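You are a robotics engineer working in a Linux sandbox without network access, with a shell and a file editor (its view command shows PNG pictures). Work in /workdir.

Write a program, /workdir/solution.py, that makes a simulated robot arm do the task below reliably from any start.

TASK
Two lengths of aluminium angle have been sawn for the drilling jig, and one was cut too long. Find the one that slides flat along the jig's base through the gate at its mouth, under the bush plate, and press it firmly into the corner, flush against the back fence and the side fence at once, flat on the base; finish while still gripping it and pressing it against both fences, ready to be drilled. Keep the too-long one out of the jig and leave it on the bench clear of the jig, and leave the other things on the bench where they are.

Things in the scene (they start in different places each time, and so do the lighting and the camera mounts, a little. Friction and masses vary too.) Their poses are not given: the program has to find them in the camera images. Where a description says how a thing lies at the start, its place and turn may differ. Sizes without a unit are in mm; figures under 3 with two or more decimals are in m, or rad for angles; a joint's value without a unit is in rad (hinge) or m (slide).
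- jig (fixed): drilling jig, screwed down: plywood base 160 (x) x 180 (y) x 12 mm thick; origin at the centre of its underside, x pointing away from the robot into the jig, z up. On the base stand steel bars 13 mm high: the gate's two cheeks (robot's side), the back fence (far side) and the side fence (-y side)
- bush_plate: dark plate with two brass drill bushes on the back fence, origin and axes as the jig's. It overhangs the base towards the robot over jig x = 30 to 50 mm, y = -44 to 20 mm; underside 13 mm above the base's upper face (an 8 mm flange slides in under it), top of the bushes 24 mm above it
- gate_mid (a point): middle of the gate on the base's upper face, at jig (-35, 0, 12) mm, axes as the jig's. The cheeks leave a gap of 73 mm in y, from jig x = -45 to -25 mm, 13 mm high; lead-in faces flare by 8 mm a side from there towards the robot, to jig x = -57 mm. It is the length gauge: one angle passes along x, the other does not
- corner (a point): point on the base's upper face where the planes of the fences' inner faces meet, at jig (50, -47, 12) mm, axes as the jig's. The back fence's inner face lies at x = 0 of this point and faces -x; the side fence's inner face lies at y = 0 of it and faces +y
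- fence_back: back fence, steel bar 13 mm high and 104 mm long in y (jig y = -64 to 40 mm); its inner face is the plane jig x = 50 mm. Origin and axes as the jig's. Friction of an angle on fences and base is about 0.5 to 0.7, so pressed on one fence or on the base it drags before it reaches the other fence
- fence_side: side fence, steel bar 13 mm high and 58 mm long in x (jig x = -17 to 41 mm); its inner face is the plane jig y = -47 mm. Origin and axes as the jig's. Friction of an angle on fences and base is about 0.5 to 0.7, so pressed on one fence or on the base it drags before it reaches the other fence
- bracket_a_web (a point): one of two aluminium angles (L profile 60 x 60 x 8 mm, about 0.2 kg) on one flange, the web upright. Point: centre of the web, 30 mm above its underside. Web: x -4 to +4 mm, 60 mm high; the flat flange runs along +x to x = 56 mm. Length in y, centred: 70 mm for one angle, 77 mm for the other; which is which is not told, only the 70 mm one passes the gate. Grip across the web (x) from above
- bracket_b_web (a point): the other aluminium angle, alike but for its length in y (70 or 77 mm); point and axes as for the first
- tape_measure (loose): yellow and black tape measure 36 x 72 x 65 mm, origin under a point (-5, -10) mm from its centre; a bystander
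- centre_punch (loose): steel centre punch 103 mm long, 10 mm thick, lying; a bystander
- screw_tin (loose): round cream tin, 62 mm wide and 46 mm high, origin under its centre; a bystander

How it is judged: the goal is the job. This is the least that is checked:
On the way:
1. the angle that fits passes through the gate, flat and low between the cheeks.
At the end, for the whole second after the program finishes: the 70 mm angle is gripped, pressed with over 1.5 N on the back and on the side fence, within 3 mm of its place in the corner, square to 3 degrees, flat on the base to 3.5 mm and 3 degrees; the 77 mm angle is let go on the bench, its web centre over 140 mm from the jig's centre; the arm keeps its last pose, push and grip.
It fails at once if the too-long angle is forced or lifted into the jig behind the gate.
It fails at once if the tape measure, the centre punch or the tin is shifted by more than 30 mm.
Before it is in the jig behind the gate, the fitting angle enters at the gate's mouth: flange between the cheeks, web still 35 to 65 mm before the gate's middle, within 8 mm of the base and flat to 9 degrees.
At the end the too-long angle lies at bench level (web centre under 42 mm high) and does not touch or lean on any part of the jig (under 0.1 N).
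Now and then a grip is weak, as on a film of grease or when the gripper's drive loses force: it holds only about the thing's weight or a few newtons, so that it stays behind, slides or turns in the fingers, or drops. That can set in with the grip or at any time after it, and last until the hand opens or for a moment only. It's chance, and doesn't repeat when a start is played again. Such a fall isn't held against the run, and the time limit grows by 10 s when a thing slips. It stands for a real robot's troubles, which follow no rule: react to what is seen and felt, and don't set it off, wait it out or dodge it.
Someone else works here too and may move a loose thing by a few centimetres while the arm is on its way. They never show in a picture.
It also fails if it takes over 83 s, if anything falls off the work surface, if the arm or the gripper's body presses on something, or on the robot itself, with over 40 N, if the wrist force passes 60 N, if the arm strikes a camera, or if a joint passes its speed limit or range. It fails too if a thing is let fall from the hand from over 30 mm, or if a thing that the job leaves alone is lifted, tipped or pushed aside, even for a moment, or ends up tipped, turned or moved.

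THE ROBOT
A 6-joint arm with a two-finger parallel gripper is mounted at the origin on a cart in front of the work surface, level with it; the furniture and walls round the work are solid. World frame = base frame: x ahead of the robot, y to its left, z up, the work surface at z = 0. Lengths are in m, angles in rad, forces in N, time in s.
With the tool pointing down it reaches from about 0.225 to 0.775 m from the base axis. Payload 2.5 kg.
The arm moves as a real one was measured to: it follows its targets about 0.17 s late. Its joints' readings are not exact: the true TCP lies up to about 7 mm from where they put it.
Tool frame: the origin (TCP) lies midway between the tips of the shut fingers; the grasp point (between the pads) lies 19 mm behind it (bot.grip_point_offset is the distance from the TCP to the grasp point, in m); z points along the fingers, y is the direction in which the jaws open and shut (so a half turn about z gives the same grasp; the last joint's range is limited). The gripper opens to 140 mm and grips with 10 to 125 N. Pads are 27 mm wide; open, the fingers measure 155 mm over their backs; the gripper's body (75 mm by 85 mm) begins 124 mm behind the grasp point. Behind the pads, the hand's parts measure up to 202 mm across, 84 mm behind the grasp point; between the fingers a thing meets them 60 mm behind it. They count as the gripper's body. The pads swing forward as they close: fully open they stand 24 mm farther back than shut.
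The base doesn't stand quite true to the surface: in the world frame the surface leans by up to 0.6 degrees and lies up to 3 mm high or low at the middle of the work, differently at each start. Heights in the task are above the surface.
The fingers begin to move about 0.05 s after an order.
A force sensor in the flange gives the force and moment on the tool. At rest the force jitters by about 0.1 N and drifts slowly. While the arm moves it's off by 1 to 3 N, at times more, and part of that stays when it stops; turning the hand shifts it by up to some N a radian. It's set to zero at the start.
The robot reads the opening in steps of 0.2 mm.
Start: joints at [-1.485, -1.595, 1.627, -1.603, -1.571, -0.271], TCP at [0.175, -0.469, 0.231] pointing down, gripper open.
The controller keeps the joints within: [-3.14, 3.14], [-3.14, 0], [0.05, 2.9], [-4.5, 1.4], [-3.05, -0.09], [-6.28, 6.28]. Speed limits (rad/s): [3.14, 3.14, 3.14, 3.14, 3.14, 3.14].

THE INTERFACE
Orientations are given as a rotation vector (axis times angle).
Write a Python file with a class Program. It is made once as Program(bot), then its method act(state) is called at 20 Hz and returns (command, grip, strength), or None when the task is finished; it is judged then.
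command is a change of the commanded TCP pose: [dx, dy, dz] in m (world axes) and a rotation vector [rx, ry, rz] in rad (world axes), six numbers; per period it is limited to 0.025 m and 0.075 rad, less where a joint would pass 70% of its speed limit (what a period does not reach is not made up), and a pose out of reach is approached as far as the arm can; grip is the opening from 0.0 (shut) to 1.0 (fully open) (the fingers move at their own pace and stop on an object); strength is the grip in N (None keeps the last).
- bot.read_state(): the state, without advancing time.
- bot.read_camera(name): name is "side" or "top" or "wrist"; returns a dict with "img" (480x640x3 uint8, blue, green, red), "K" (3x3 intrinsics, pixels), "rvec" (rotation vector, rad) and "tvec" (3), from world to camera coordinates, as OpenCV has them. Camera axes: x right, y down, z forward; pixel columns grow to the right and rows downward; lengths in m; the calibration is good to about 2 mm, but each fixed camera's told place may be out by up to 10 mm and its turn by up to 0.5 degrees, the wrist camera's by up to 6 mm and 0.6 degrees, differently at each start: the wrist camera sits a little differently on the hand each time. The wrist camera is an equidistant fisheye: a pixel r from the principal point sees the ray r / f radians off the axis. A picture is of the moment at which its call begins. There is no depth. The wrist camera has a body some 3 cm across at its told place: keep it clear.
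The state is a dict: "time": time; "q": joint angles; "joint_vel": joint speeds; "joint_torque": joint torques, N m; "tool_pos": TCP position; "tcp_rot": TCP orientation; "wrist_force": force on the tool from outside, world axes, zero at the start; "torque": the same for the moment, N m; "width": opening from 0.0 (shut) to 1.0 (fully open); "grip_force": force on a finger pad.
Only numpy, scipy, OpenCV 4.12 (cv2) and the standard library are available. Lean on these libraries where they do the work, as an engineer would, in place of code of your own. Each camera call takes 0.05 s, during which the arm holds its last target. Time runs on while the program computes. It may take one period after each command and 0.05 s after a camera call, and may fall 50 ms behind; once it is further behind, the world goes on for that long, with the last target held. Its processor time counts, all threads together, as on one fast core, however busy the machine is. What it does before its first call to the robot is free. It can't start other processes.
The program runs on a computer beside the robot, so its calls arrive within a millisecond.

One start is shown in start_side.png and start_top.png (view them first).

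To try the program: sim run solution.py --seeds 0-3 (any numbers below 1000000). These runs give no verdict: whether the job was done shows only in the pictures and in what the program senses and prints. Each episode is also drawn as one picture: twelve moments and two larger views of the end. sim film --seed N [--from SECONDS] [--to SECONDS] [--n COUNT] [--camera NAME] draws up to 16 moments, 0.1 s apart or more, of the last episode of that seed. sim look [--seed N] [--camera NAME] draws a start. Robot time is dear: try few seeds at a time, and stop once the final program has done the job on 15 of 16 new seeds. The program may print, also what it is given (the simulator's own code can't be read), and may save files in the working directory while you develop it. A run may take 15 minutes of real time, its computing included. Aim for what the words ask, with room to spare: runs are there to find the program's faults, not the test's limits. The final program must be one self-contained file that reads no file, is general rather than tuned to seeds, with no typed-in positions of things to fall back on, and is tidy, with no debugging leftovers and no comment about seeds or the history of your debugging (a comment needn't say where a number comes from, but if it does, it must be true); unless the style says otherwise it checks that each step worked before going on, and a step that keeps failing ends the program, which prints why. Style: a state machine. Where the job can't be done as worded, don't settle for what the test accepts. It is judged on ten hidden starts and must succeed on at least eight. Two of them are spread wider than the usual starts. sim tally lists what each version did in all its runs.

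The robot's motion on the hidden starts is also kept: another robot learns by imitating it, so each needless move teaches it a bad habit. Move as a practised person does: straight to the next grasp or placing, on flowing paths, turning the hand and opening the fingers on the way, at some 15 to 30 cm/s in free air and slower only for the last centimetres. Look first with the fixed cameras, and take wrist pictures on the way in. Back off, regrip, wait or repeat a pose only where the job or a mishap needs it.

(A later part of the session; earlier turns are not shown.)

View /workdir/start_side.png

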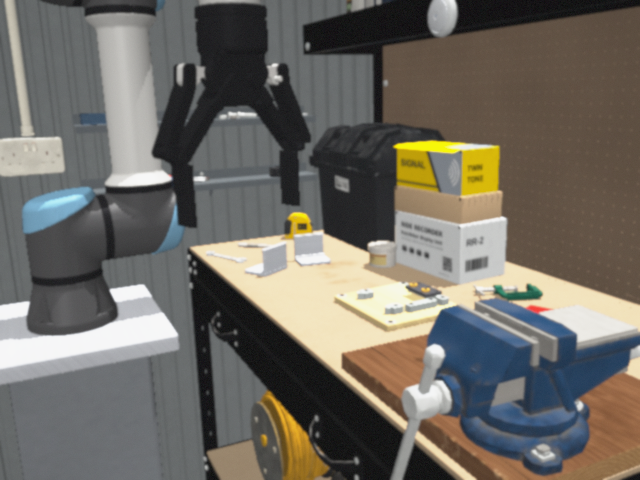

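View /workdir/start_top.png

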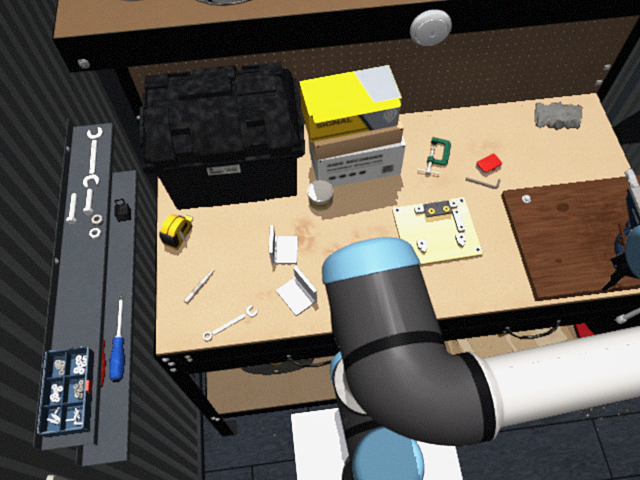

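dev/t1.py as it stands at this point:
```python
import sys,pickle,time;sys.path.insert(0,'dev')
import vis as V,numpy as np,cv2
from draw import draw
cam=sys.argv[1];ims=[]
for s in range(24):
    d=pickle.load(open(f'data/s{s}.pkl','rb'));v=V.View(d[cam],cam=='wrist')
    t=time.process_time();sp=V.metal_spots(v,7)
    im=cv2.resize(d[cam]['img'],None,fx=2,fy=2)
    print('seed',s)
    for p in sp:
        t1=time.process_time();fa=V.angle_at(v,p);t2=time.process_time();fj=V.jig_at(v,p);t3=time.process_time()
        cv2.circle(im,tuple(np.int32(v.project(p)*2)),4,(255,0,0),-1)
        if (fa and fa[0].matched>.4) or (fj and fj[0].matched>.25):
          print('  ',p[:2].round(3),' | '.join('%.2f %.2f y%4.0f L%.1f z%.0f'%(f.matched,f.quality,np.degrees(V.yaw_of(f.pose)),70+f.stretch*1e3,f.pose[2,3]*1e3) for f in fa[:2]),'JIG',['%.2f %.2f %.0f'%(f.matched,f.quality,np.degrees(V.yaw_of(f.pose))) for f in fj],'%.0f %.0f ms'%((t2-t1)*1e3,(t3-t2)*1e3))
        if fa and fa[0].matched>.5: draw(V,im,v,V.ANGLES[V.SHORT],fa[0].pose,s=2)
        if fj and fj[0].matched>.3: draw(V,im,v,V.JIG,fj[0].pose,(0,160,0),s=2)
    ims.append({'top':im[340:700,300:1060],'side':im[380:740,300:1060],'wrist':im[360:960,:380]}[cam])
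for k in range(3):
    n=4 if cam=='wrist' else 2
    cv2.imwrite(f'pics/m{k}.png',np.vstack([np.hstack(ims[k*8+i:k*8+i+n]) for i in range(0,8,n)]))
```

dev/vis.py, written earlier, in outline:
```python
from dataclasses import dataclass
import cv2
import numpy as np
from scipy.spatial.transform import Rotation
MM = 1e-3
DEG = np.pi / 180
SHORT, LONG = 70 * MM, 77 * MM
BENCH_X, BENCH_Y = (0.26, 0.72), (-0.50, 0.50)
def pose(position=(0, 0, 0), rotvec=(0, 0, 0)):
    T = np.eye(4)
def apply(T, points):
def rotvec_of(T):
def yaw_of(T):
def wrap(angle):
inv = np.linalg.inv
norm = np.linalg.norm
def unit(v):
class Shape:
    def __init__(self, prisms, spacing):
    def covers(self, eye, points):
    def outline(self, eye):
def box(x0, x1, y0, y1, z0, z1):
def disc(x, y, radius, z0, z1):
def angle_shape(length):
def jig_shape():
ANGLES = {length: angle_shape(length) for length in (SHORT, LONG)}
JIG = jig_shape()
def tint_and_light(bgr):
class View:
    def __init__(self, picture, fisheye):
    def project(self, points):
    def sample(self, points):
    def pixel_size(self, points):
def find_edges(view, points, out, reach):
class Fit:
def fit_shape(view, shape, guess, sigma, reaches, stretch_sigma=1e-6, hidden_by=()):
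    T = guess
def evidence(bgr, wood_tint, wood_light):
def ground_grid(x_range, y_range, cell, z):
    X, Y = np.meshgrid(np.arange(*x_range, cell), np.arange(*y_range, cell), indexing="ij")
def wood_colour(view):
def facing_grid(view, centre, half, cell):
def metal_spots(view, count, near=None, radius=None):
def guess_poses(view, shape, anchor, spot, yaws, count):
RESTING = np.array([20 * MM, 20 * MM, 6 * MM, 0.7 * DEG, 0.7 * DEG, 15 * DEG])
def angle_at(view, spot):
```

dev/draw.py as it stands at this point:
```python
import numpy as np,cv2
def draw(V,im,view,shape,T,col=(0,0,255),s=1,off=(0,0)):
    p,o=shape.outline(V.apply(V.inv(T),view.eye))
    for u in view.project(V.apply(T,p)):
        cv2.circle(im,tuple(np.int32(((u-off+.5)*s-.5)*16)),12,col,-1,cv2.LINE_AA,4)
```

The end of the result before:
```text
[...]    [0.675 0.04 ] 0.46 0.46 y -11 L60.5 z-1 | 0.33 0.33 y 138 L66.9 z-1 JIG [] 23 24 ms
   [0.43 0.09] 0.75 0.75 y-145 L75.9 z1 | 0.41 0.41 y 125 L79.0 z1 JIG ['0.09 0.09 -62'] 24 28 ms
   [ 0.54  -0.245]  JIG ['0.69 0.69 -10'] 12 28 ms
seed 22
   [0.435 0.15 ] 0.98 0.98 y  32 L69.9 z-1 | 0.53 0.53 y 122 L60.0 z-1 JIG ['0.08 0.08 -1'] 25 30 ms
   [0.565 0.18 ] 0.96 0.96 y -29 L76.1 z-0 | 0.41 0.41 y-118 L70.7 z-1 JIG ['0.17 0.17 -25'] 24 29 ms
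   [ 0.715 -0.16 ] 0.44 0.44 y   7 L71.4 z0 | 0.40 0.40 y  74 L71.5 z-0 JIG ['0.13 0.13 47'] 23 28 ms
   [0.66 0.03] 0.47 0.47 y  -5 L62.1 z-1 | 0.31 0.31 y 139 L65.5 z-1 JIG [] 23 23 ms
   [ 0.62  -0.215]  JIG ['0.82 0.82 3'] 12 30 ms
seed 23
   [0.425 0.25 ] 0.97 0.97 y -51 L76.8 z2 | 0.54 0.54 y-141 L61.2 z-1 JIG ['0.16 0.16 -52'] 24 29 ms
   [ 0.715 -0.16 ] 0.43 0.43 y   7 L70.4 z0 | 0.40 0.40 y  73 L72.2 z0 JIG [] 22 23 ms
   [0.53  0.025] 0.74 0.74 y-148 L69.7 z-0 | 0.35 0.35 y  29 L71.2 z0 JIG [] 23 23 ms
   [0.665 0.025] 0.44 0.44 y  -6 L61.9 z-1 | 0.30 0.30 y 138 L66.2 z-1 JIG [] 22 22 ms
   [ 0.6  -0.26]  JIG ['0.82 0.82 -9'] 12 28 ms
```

```bash
cd /workdir; export OMP_NUM_THREADS=1 OPENBLAS_NUM_THREADS=1; python3 dev/t1.py side | cut -c1-110; cat > dev/t2.py <<'E'
import sys,pickle,time;sys.path.insert(0,'dev')
import vis as V,numpy as np,cv2
from draw import draw
log,pics=pickle.load(open('data/fly.pkl','rb'));ims=[]
for i,(n,st,c) in enumerate(pics):
    v=V.View(c,n=='wrist');sp=V.metal_spots(v,7);print(i,n);im=c['img'].copy()
    for p in sp:
        fa=V.angle_at(v,p);fj=V.jig_at(v,p)
        if fa and fa[0].matched>.45:
            f=fa[0];print('    A',(f.pose[:3,3]*1e3).round(1),np.degrees(V.rotvec_of(V.pose(rotvec=(0,0,-V.yaw_of(f.pose)))@f.pose))[:2].round(1),'%.2f %.2f y%4.1f L%.1f'%(f.matched,f.quality,np.degrees(V.yaw_of(f.pose)),70+f.stretch*1e3))
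        if fj and fj[0].matched>.25:
            f=fj[0];print('    J',(f.pose[:3,3]*1e3).round(1),np.degrees(V.rotvec_of(f.pose)).round(1),'%.2f %.2f'%(f.matched,f.quality))
            if i in(9,10,11,8):
                im=cv2.resize(c['img'],None,fx=3,fy=3,interpolation=cv2.INTER_CUBIC);draw(V,im,v,V.JIG,f.pose,s=3);u=np.int32(v.project(f.pose[:3,3])*3).clip(380);im=im[u[1]-380:u[1]+380,u[0]-380:u[0]+380];cv2.imwrite(f'/tmp/j{i}.png',im)
ims=[cv2.imread(f'/tmp/j{i}.png') for i in (8,9,10,11)]
cv2.imwrite('pics/m3.png',np.vstack([np.hstack(ims[:2]),np.hstack(ims[2:])]))
E
python3 dev/t2.py
```

View /workdir/pics/m3.png

```text
seed 0
   [ 0.46  -0.075] 0.90 0.90 y  35 L66.1 z2 | 0.52 0.52 y -58 L67.5 z-2 JIG ['0.09 0.09 10'] 23 29 ms
   [0.505 0.27 ] 0.74 0.74 y  13 L73.0 z0 | 0.51 0.51 y -62 L69.1 z1 JIG ['0.12 0.12 37'] 20 29 ms
   [ 0.525 -0.305]  JIG ['0.49 0.49 -14'] 12 29 ms
seed 1
   [0.47  0.195] 0.51 0.51 y -72 L80.1 z0 | 0.46 0.46 y  25 L67.4 z0 JIG ['0.17 0.17 68'] 22 27 ms
   [ 0.595 -0.27 ]  JIG ['0.42 0.42 8'] 12 27 ms
   [ 0.475 -0.105] 0.95 0.95 y  24 L65.1 z-1 | 0.60 0.60 y -77 L67.1 z-2 JIG ['0.06 0.06 10'] 22 26 ms
   [ 0.52 -0.29]  JIG ['0.44 0.44 11'] 11 27 ms
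   [0.515 0.045] 0.96 0.96 y  24 L65.3 z-2 | 0.59 0.59 y -77 L66.5 z0 JIG ['0.20 0.20 41'] 22 28 ms
seed 2
   [0.47  0.055] 0.88 0.88 y 153 L73.9 z2 | 0.49 0.49 y -25 L73.7 z1 JIG ['0.18 0.18 60'] 19 29 ms
   [0.405 0.305] 0.47 0.47 y  51 L72.9 z-3 | 0.36 0.36 y-128 L71.3 z-5 JIG [] 20 23 ms
   [ 0.505 -0.275]  JIG ['0.32 0.32 1'] 12 29 ms
seed 3
   [ 0.485 -0.04 ] 0.73 0.73 y  36 L64.6 z-4 | 0.47 0.47 y -54 L64.6 z-2 JIG ['0.13 0.13 60'] 23 27 ms
   [ 0.6   -0.275]  JIG ['0.38 0.38 -1'] 12 28 ms
seed 4
   [ 0.56 -0.26]  JIG ['0.55 0.55 -10'] 12 28 ms
   [0.4   0.075] 0.89 0.89 y-127 L68.5 z2 | 0.75 0.75 y-122 L67.2 z2 JIG ['0.13 0.13 -53'] 23 27 ms
   [0.495 0.3  ] 0.89 0.89 y-127 L69.6 z-4 | 0.61 0.61 y  67 L67.5 z-0 JIG ['0.11 0.11 29'] 18 27 ms
seed 5
   [ 0.575 -0.21 ]  JIG ['0.54 0.54 -4'] 12 27 ms
   [ 0.415 -0.055] 0.88 0.88 y -81 L73.6 z4 | 0.52 0.52 y  31 L73.9 z-1 JIG ['0.12 0.12 -52'] 22 27 ms
   [0.505 0.18 ] 0.54 0.54 y  68 L67.8 z-0 | 0.53 0.53 y -33 L69.7 z1 JIG ['0.13 0.13 35'] 20 27 ms
   [0.555 0.335] 0.53 0.53 y -33 L69.7 z1 | 0.37 0.37 y 147 L70.0 z-0 JIG ['0.13 0.13 31'] 18 28 ms
seed 6
   [ 0.435 -0.025] 0.78 0.78 y 121 L75.3 z3 | 0.64 0.64 y  63 L74.2 z3 JIG ['0.22 0.22 -51'] 23 28 ms
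   [0.535 0.195] 0.64 0.64 y  63 L74.7 z0 | 0.61 0.61 y -30 L72.8 z2 JIG ['0.19 0.19 49'] 22 28 ms
seed 7
   [0.5   0.145] 0.68 0.68 y-134 L62.2 z-5 | 0.59 0.59 y  64 L60.7 z-2 JIG ['0.12 0.12 19'] 21 28 ms
   [ 0.395 -0.09 ] 0.94 0.94 y-149 L66.9 z2 | 0.56 0.56 y 108 L71.2 z1 JIG ['0.20 0.20 -54'] 23 29 ms
   [0.39  0.295] 0.48 0.48 y -70 L72.3 z-3 | 0.39 0.39 y  33 L71.6 z-1 JIG [] 19 23 ms
   [0.46  0.035] 0.95 0.95 y-148 L66.9 z2 | 0.57 0.57 y 107 L70.6 z1 JIG ['0.14 0.14 8'] 21 29 ms
seed 8
   [0.445 0.235] 0.61 0.61 y-116 L70.0 z-2 | 0.49 0.49 y  65 L69.1 z-1 JIG ['0.15 0.15 53'] 23 28 ms
   [ 0.57  -0.235]  JIG ['0.54 0.54 7'] 12 28 ms
   [ 0.49  -0.035] 0.92 0.92 y-148 L73.3 z-2 | 0.59 0.59 y  98 L72.8 z-0 JIG ['0.19 0.19 65'] 23 28 ms
   [0.595 0.18 ] 0.74 0.74 y-138 L69.1 z-5 | 0.58 0.58 y  61 L66.6 z-1 JIG ['0.08 0.08 8'] 18 28 ms
seed 9
   [ 0.525 -0.21 ] 0.22 0.22 y -35 L69.9 z-0 JIG ['0.46 0.46 8'] 15 27 ms
   [0.395 0.195] 0.56 0.56 y -34 L68.5 z-2 | 0.34 0.34 y  -3 L69.6 z-3 JIG [] 17 23 ms
   [0.495 0.04 ] 0.87 0.87 y -49 L70.5 z-0 | 0.53 0.53 y   1 L68.5 z-0 JIG ['0.11 0.11 60'] 20 27 ms
   [0.57 0.26] 0.88 0.88 y -50 L71.0 z-3 | 0.53 0.53 y   1 L69.0 z-3 JIG ['0.12 0.12 26'] 23 28 ms
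seed 10
   [ 0.57 -0.2 ]  JIG ['0.53 0.53 -8'] 12 29 ms
   [0.465 0.04 ] 0.89 0.89 y -70 L68.5 z3 | 0.71 0.71 y  19 L70.9 z-1 JIG ['0.11 0.11 58'] 23 28 ms
   [0.415 0.205] 0.73 0.73 y 144 L74.9 z2 | 0.46 0.46 y -35 L74.0 z1 JIG [] 18 23 ms
   [0.565 0.285] 0.61 0.61 y  65 L57.3 z2 | 0.57 0.57 y-101 L57.7 z-2 JIG ['0.19 0.19 -48'] 23 28 ms
seed 11
   [0.405 0.025] 0.78 0.78 y 141 L75.5 z0 | 0.42 0.42 y -39 L74.8 z1 JIG ['0.13 0.13 53'] 18 27 ms
   [ 0.48 -0.29] 0.29 0.29 y -22 L70.3 z-1 | 0.18 0.18 y 127 L70.1 z0 JIG ['0.79 0.79 -10'] 18 28 ms
   [0.595 0.3  ] 0.58 0.58 y-167 L73.2 z1 | 0.42 0.42 y 110 L65.6 z-2 JIG ['0.18 0.18 31'] 21 28 ms
seed 12
   [0.485 0.06 ] 0.81 0.81 y-108 L69.3 z4 | 0.66 0.66 y  70 L64.9 z-3 JIG ['0.13 0.13 49'] 23 28 ms
   [0.455 0.255] 0.72 0.72 y 138 L73.1 z1 | 0.47 0.47 y-128 L67.7 z-3 JIG [] 20 22 ms
   [ 0.57  -0.205]  JIG ['0.51 0.51 -8'] 12 27 ms
   [0.595 0.285] 0.80 0.80 y-108 L70.6 z-2 | 0.65 0.65 y  65 L68.3 z0 JIG ['0.11 0.11 32'] 18 27 ms
seed 13
   [0.455 0.075] 0.84 0.84 y  26 L66.8 z2 | 0.65 0.65 y -63 L66.6 z2 JIG ['0.15 0.15 62'] 20 27 ms
   [ 0.54 -0.27]  JIG ['0.54 0.54 -7'] 12 29 ms
   [ 0.49  -0.255]  JIG ['0.36 0.36 1'] 13 29 ms
seed 14
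   [ 0.535 -0.24 ]  JIG ['0.61 0.61 9'] 12 28 ms
   [0.4  0.07] 0.71 0.71 y 112 L72.9 z-0 | 0.49 0.49 y-151 L71.5 z-3 JIG ['0.13 0.13 13'] 18 27 ms
   [ 0.605 -0.23 ] 0.18 0.18 y-154 L71.0 z-1 JIG ['0.62 0.62 9'] 15 27 ms
seed 15
   [ 0.43 -0.05] 0.76 0.76 y -21 L72.9 z1 | 0.52 0.52 y 157 L73.0 z-0 JIG ['0.11 0.11 7'] 18 28 ms
   [ 0.485 -0.315]  JIG ['0.61 0.61 -11'] 12 27 ms
   [0.4   0.145] 0.66 0.66 y-114 L69.1 z-2 | 0.60 0.60 y  68 L65.2 z-2 JIG [] 22 22 ms
seed 16
   [0.405 0.1  ] 0.93 0.93 y 147 L67.3 z1 | 0.67 0.67 y-124 L61.1 z-3 JIG [] 23 23 ms
   [ 0.58 -0.28]  JIG ['0.57 0.57 -3'] 12 29 ms
seed 17
   [ 0.535 -0.26 ]  JIG ['0.59 0.59 -3'] 12 28 ms
   [0.355 0.075] 0.77 0.77 y-142 L73.7 z-0 | 0.58 0.58 y 105 L72.3 z1 JIG ['0.24 0.25 -57'] 20 28 ms
seed 18
   [0.45 0.29] 0.48 0.48 y 151 L72.6 z-0 | 0.47 0.47 y -18 L71.8 z-0 JIG ['0.20 0.20 60'] 20 28 ms
   [ 0.56  -0.265]  JIG ['0.54 0.54 -8'] 12 28 ms
   [0.55 0.18] 0.94 0.94 y  87 L75.0 z4 | 0.93 0.93 y  87 L74.8 z4 JIG ['0.14 0.14 22'] 20 28 ms
   [0.435 0.015] 0.95 0.95 y  87 L74.7 z5 | 0.50 0.50 y -94 L75.3 z1 JIG ['0.10 0.10 26'] 23 27 ms
seed 19
   [0.465 0.045] 0.96 0.96 y   1 L73.9 z3 | 0.47 0.47 y -50 L69.5 z-1 JIG ['0.12 0.12 -31'] 23 28 ms
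   [ 0.565 -0.205]  JIG ['0.54 0.54 -10'] 12 28 ms
   [0.525 0.26 ] 0.95 0.95 y   1 L74.2 z3 | 0.64 0.64 y -77 L67.6 z-1 JIG ['0.12 0.12 29'] 21 28 ms
   [0.36  0.115] 0.94 0.94 y  96 L68.3 z-2 | 0.50 0.50 y-144 L75.2 z-1 JIG [] 23 23 ms
seed 20
   [ 0.46  -0.095] 0.98 0.98 y 138 L74.2 z-1 | 0.44 0.44 y -41 L73.8 z1 JIG ['0.19 0.19 32'] 20 28 ms
   [ 0.495 -0.27 ] 0.24 0.24 y -19 L69.4 z-2 | 0.19 0.19 y 122 L71.5 z-0 JIG ['0.83 0.83 1'] 18 28 ms
   [0.455 0.095] 0.91 0.91 y  16 L68.7 z-1 | 0.62 0.62 y -62 L65.9 z-1 JIG ['0.11 0.11 13'] 22 27 ms
   [0.49  0.255] 0.91 0.91 y  16 L68.6 z-1 | 0.62 0.62 y -63 L64.9 z1 JIG ['0.11 0.11 17'] 23 28 ms
seed 21
   [ 0.39  -0.025] 0.85 0.85 y-145 L71.7 z-3 | 0.58 0.58 y 103 L70.7 z-1 JIG ['0.21 0.21 -60'] 22 27 ms
   [ 0.5   -0.295]  JIG ['0.38 0.38 -10'] 12 28 ms
   [0.49  0.175] 0.87 0.87 y-145 L72.1 z-4 | 0.57 0.57 y 103 L71.1 z-3 JIG ['0.11 0.11 16'] 20 27 ms
seed 22
   [0.55 0.14] 0.88 0.88 y -29 L72.1 z1 | 0.51 0.51 y 150 L72.2 z-0 JIG ['0.24 0.24 49'] 18 28 ms
   [0.48 0.31] 0.92 0.92 y  32 L67.3 z1 | 0.61 0.61 y -72 L70.2 z1 JIG ['0.19 0.19 36'] 20 28 ms
   [0.445 0.11 ] 0.93 0.93 y  31 L67.1 z2 | 0.62 0.62 y -71 L71.4 z-2 JIG ['0.17 0.17 66'] 20 27 ms
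seed 23
   [ 0.475 -0.035] 0.90 0.90 y-150 L68.2 z5 | 0.54 0.54 y 102 L70.8 z-1 JIG ['0.17 0.17 -56'] 22 27 ms
   [0.4   0.195] 0.62 0.62 y -49 L74.5 z-1 | 0.41 0.41 y  14 L69.2 z-3 JIG ['0.25 0.26 -62'] 17 27 ms
   [ 0.585 -0.27 ]  JIG ['0.66 0.66 -7'] 12 27 ms
   [0.59 0.18] 0.55 0.55 y-119 L63.6 z-5 | 0.50 0.50 y  29 L70.0 z-1 JIG ['0.10 0.10 11'] 20 27 ms
0 wrist
    J [ 558.1 -191.2   -4.4] [-0.1  0.2 -8.8] 0.73 0.74
    J [ 558.  -191.3   -4.3] [-0.1  0.2 -8.7] 0.73 0.74
1 wrist
    J [ 557.7 -191.8   -3.8] [-0.1  0.2 -8.8] 0.74 0.75
    J [ 557.8 -191.8   -3.8] [-0.1  0.2 -8.8] 0.74 0.75
2 wrist
    J [ 557.8 -192.9   -3. ] [-0.1  0.  -9. ] 0.71 0.74
    J [ 557.8 -192.9   -2.9] [-0.1  0.  -9. ] 0.71 0.74
3 wrist
    J [ 558.5 -194.1   -2.6] [-0.1 -0.1 -8.8] 0.61 0.72
    A [438.2 160.1  -1. ] [0. 0.] 0.50 0.74 y-126.3 L68.8
    J [ 558.3 -194.2   -2.4] [-0.1 -0.1 -8.8] 0.62 0.73
4 wrist
    J [ 558.5 -195.5   -1.1] [-0.1  0.  -9. ] 0.61 0.70
5 wrist
    J [ 5.586e+02 -1.968e+02 -2.000e-01] [ 0.1 -0.1 -9. ] 0.64 0.76
6 wrist
    A [ 7.156e+02 -1.378e+02  2.000e-01] [-0.  0.] 0.45 0.46 y 5.7 L71.5
    J [ 558.1 -197.9    1.3] [ 0.1 -0.3 -9.1] 0.71 0.82
7 wrist
    A [ 7.159e+02 -1.380e+02  5.000e-01] [-0.1  0. ] 0.46 0.47 y 5.7 L71.8
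    A [ 7.16e+02 -1.38e+02  4.00e-01] [-0.1  0. ] 0.46 0.47 y 5.7 L71.6
    J [ 557.6 -198.6    3.5] [ 0.2 -0.1 -9. ] 0.82 0.84
8 wrist
    J [ 557.8 -198.7    3.8] [ 0.1 -0.1 -9.1] 0.84 0.84
9 wrist
    J [ 556.9 -199.1    4.7] [ 0.1  0.1 -9.1] 0.78 0.78
10 wrist
    A [4.383e+02 1.579e+02 2.000e-01] [-0. -0.] 0.60 0.96 y-126.8 L69.2
    J [ 555.8 -198.3    4.4] [-0.1  0.1 -9. ] 0.79 0.79
11 wrist
    J [ 554.7 -199.4    4.3] [-0.4  0.  -9.1] 0.47 0.77
12 wrist
    J [ 554.9 -199.5    3.6] [-0.3  0.1 -9.1] 0.51 0.78
13 wrist
    J [ 554.9 -199.4    3.9] [-0.3 -0.  -9. ] 0.61 0.79
14 wrist
    J [ 555.5 -199.7    3.8] [-0.4 -0.1 -9.1] 0.60 0.78
15 wrist
    A [6.872e+02 2.460e+01 2.000e-01] [-0.  0.] 0.45 0.46 y117.5 L71.4
    J [ 556.2 -199.8    4.1] [-0.4  0.  -9.2] 0.49 0.80
16 wrist
    A [440.1 155.    2.8] [ 0.3 -0.2] 0.94 0.94 y-126.8 L69.0
17 wrist
    A [440.7 155.5   3.2] [ 0.4 -0.3] 0.93 0.93 y-126.7 L69.4
18 wrist
    A [441.2 156.1   4. ] [ 0.4 -0.3] 0.97 0.97 y-126.4 L69.9
    A [506.5 280.4   0.6] [-0. -0.] 0.51 0.99 y152.4 L69.9
    J [ 5.600e+02 -2.034e+02  3.000e-01] [-0.2  0.1 -8.8] 0.36 0.79
19 wrist
    A [441.1 156.1   1. ] [ 0.2 -0. ] 0.98 0.98 y-126.5 L70.6
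    A [508.3 283.6   0.8] [-0.  0.] 0.79 0.97 y152.5 L76.7
20 wrist
    A [441.2 156.2   0.5] [ 0.1 -0.1] 0.96 0.96 y-126.4 L70.6
    A [508.5 283.2   2.4] [-0.   0.1] 0.89 0.98 y152.4 L76.5
    J [ 559.6 -201.5    2.4] [-0.  -0.2 -8.5] 0.45 0.81
21 top
    A [429.9 156.2  -0.7] [-0.  0.] 0.91 0.96 y-127.0 L68.5
    A [498.7 280.3  -1.3] [0.  0.2] 0.94 0.94 y150.9 L75.2
22 side
    J [ 554.7 -191.3   -2.7] [ 0.1  0.1 -9.5] 0.55 0.55
    A [435.2 154.    2.4] [-0.5  0.1] 0.85 0.85 y-127.4 L68.4
    A [443.6 176.8  -3.8] [-0.4  0.1] 0.83 0.83 y-125.8 L70.3
23 wrist
    A [441.3 156.3   0.7] [0.1 0.1] 0.96 0.96 y-126.4 L70.5
    A [508.6 283.1   3. ] [-0.   0.1] 0.92 0.98 y152.4 L76.5
    J [ 559.6 -201.5    2.3] [-0.  -0.1 -8.5] 0.44 0.81
24 wrist
    A [441.6 156.4   1.3] [0.1 0.3] 0.95 0.95 y-126.6 L70.0
    A [508.8 283.9   1.6] [ 0.2 -0.1] 0.97 0.97 y152.4 L77.1
25 wrist
    A [509.3 283.9   2.9] [0.3 0. ] 0.95 0.95 y152.2 L76.8
    A [441.8 156.4   0.7] [ 0.1 -0.2] 0.96 0.98 y-126.5 L70.4
26 wrist
    A [509.6 284.2   3.2] [ 0.1 -0. ] 0.88 0.88 y152.4 L77.1
    A [441.9 155.6  -0.5] [0.1 0. ] 0.72 0.99 y-126.5 L70.8
27 wrist
    A [509.7 284.5   3.4] [-0. -0.] 0.88 0.88 y152.4 L77.0
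    A [441.8 154.8  -1.2] [ 0.  -0.2] 0.71 0.97 y-126.4 L71.0
```

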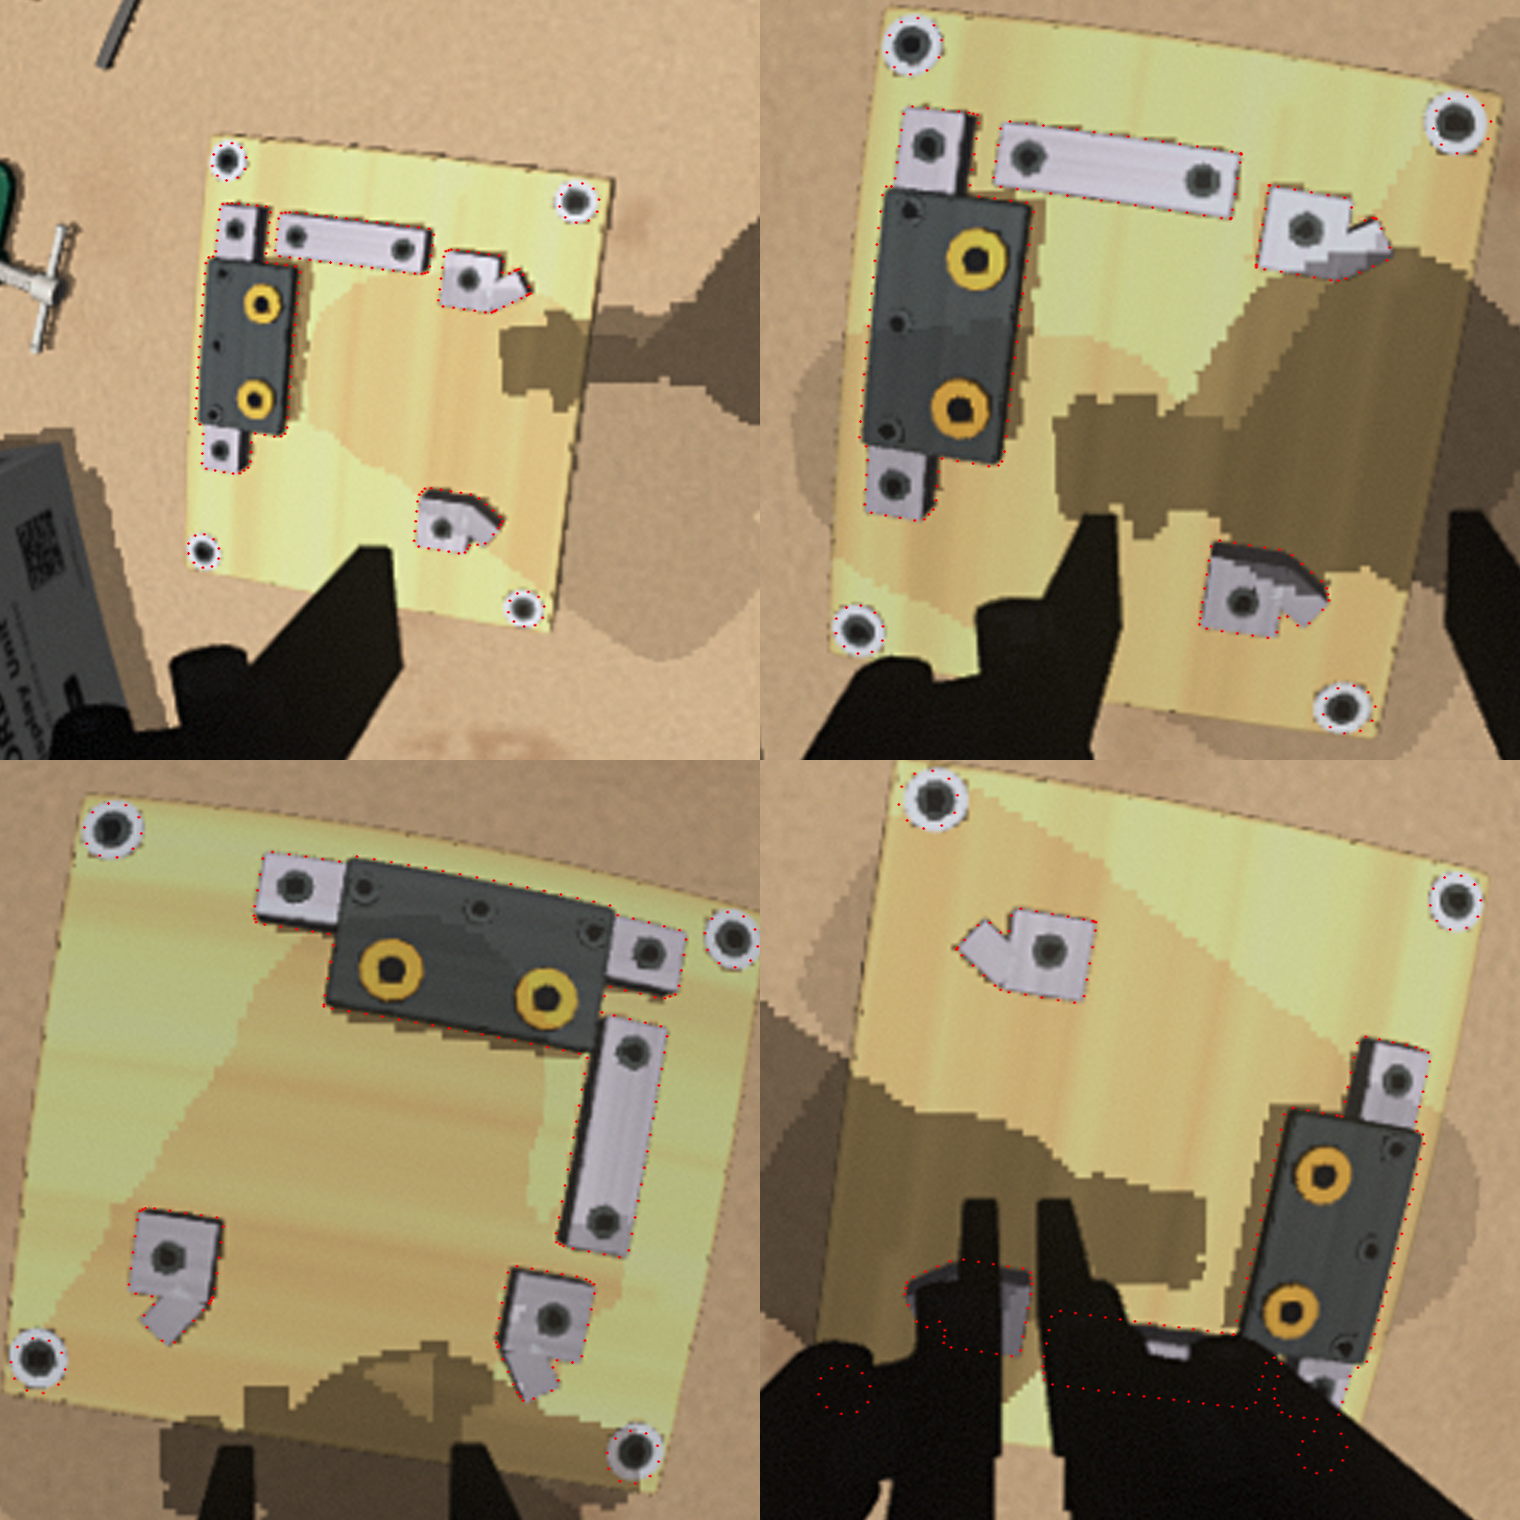

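```bash
cd /workdir; export OMP_NUM_THREADS=1 OPENBLAS_NUM_THREADS=1; cat > dev/t3.py <<'E'
import sys,pickle,time;sys.path.insert(0,'dev')
import vis as V,numpy as np,cv2
from scipy.optimize import least_squares
from vis import box,disc
np.set_printoptions(precision=2,suppress=True,linewidth=150)
log,pics=pickle.load(open('data/fly.pkl','rb'))
names='bfx sfy bpx bpz cky wx wy wr wz li dil'.split();p=np.array([66,-63,66,33,56.5,70,80,8.4,13,10,0.])
def mk(p):
    bfx,sfy,bpx,bpz,cky,wx,wy,wr,wz,li,_=p
    parts = [box(50, bfx, -64, 40, 12, 25), box(-17, 41, sfy, -47, 12, 25), box(30, bpx, -44, 20, 25, bpz)]
    a,b=li*.5547,li*.832
    for s in (-1, 1):
        parts += [box(-45, -25, s * 36.5, s * cky, 12, 25),
                  ([(-45, s * 36.5), (-57, s * 44.5), (-57+a, s * (44.5+b)), (-45+a, s * (36.5+b))], 12, 25),
                  disc(wx, s * wy, wr, 12, wz), disc(-wx, s * wy, wr, 12, wz)]
    return V.Shape(parts, 4e-3)
views=[V.View(pics[i][2],True) for i in (6,7,8,9,10,11,12,13,14)]
Ts=[V.fit_shape(v,V.JIG,V.pose((.557,-.199,.003),(0,0,-.158)),V.RESTING,(6,4,2,2)).pose for v in views]
for it in range(4):
    S=mk(p);obs=[]
    for v,T in zip(views,Ts):
        l,o=S.outline(V.apply(V.inv(T),v.eye));idx=[np.argmin(np.abs(S.points-q).sum(1)) for q in l]
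        P=V.apply(T,l);O=o@T[:3,:3].T;off,ok,_=V.find_edges(v,P,O,2)
        obs.append((np.array(idx)[ok],(P+O*off[:,None])[ok],O[ok],v.pixel_size(P)[ok]))
    D=[]
    for k in range(10):
        q=p.copy();q[k]+=.01;S2=mk(q)
        if S2.points.shape!=S.points.shape: q[k]-=.02;S2=mk(q)
        D.append((S2.points-S.points)/(q[k]-p[k]))
    D=np.array(D)
    def res(x):
        pts=S.points+np.tensordot(x[:10],D,1);r=[]
        for j,(idx,E,O,px) in enumerate(obs):
            T=Ts[j]@V.pose(x[11+6*j:14+6*j]*1e-3,x[14+6*j:17+6*j]*1e-2)
            r.append(((E-V.apply(T,pts[idx]))*O).sum(1)/px-x[10])
        return np.concatenate(r+[x[:10]*.05])
    s=least_squares(res,np.zeros(11+6*len(Ts)),loss='cauchy',f_scale=.4);x=s.x
    p[:10]+=x[:10];Ts=[T@V.pose(x[11+6*j:14+6*j]*1e-3,x[14+6*j:17+6*j]*1e-2) for j,T in enumerate(Ts)]
    print(dict(zip(names,np.r_[p[:10],x[10]].round(2).tolist())),np.median(np.abs(s.fun)))
for T in Ts:print(T[:3,3]*1e3,np.degrees(V.rotvec_of(T)))
# furniture
d=pickle.load(open('data/s4.pkl','rb'))
a=np.vstack([cv2.resize(d['top']['img'][40:260,40:440],None,fx=3,fy=3),cv2.resize(d['side']['img'][80:300,140:540],None,fx=3,fy=3)])
cv2.imwrite('pics/m0.png',a)
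E
python3 dev/t3.py
```

View /workdir/pics/m0.png

```text
{'bfx': 65.5, 'sfy': -62.88, 'bpx': 65.85, 'bpz': 30.45, 'cky': 56.55, 'wx': 68.56, 'wy': 79.86, 'wr': 8.44, 'wz': 14.17, 'li': 10.04, 'dil': -0.31} 0.15421950313575372
{'bfx': 65.41, 'sfy': -62.81, 'bpx': 65.82, 'bpz': 30.29, 'cky': 56.5, 'wx': 68.46, 'wy': 79.8, 'wr': 8.46, 'wz': 14.21, 'li': 10.04, 'dil': -0.29} 0.1593832130582195
{'bfx': 65.41, 'sfy': -62.81, 'bpx': 65.82, 'bpz': 30.3, 'cky': 56.49, 'wx': 68.45, 'wy': 79.8, 'wr': 8.46, 'wz': 14.21, 'li': 10.05, 'dil': -0.29} 0.1576998870234958
{'bfx': 65.4, 'sfy': -62.81, 'bpx': 65.82, 'bpz': 30.3, 'cky': 56.49, 'wx': 68.45, 'wy': 79.79, 'wr': 8.46, 'wz': 14.22, 'li': 10.05, 'dil': -0.29} 0.15924621463001348
[ 556.22 -199.38    6.05] [-0.82 -0.77 -9.24]
[ 556.64 -199.47    6.69] [-0.83 -0.77 -9.23]
[ 556.96 -199.48    6.91] [-0.94 -0.79 -9.2 ]
[ 557.11 -199.53    6.35] [-0.76 -1.02 -9.19]
[ 556.18 -198.35    5.97] [-0.33 -0.89 -9.05]
[ 554.88 -199.06    6.05] [-0.5  -0.2  -9.07]
[ 554.97 -199.04    5.78] [-0.41 -0.15 -9.06]
[ 555.07 -198.9     5.9 ] [-0.39 -0.48 -9.03]
[ 555.42 -198.67    6.25] [-0.39 -0.33 -8.98]
```

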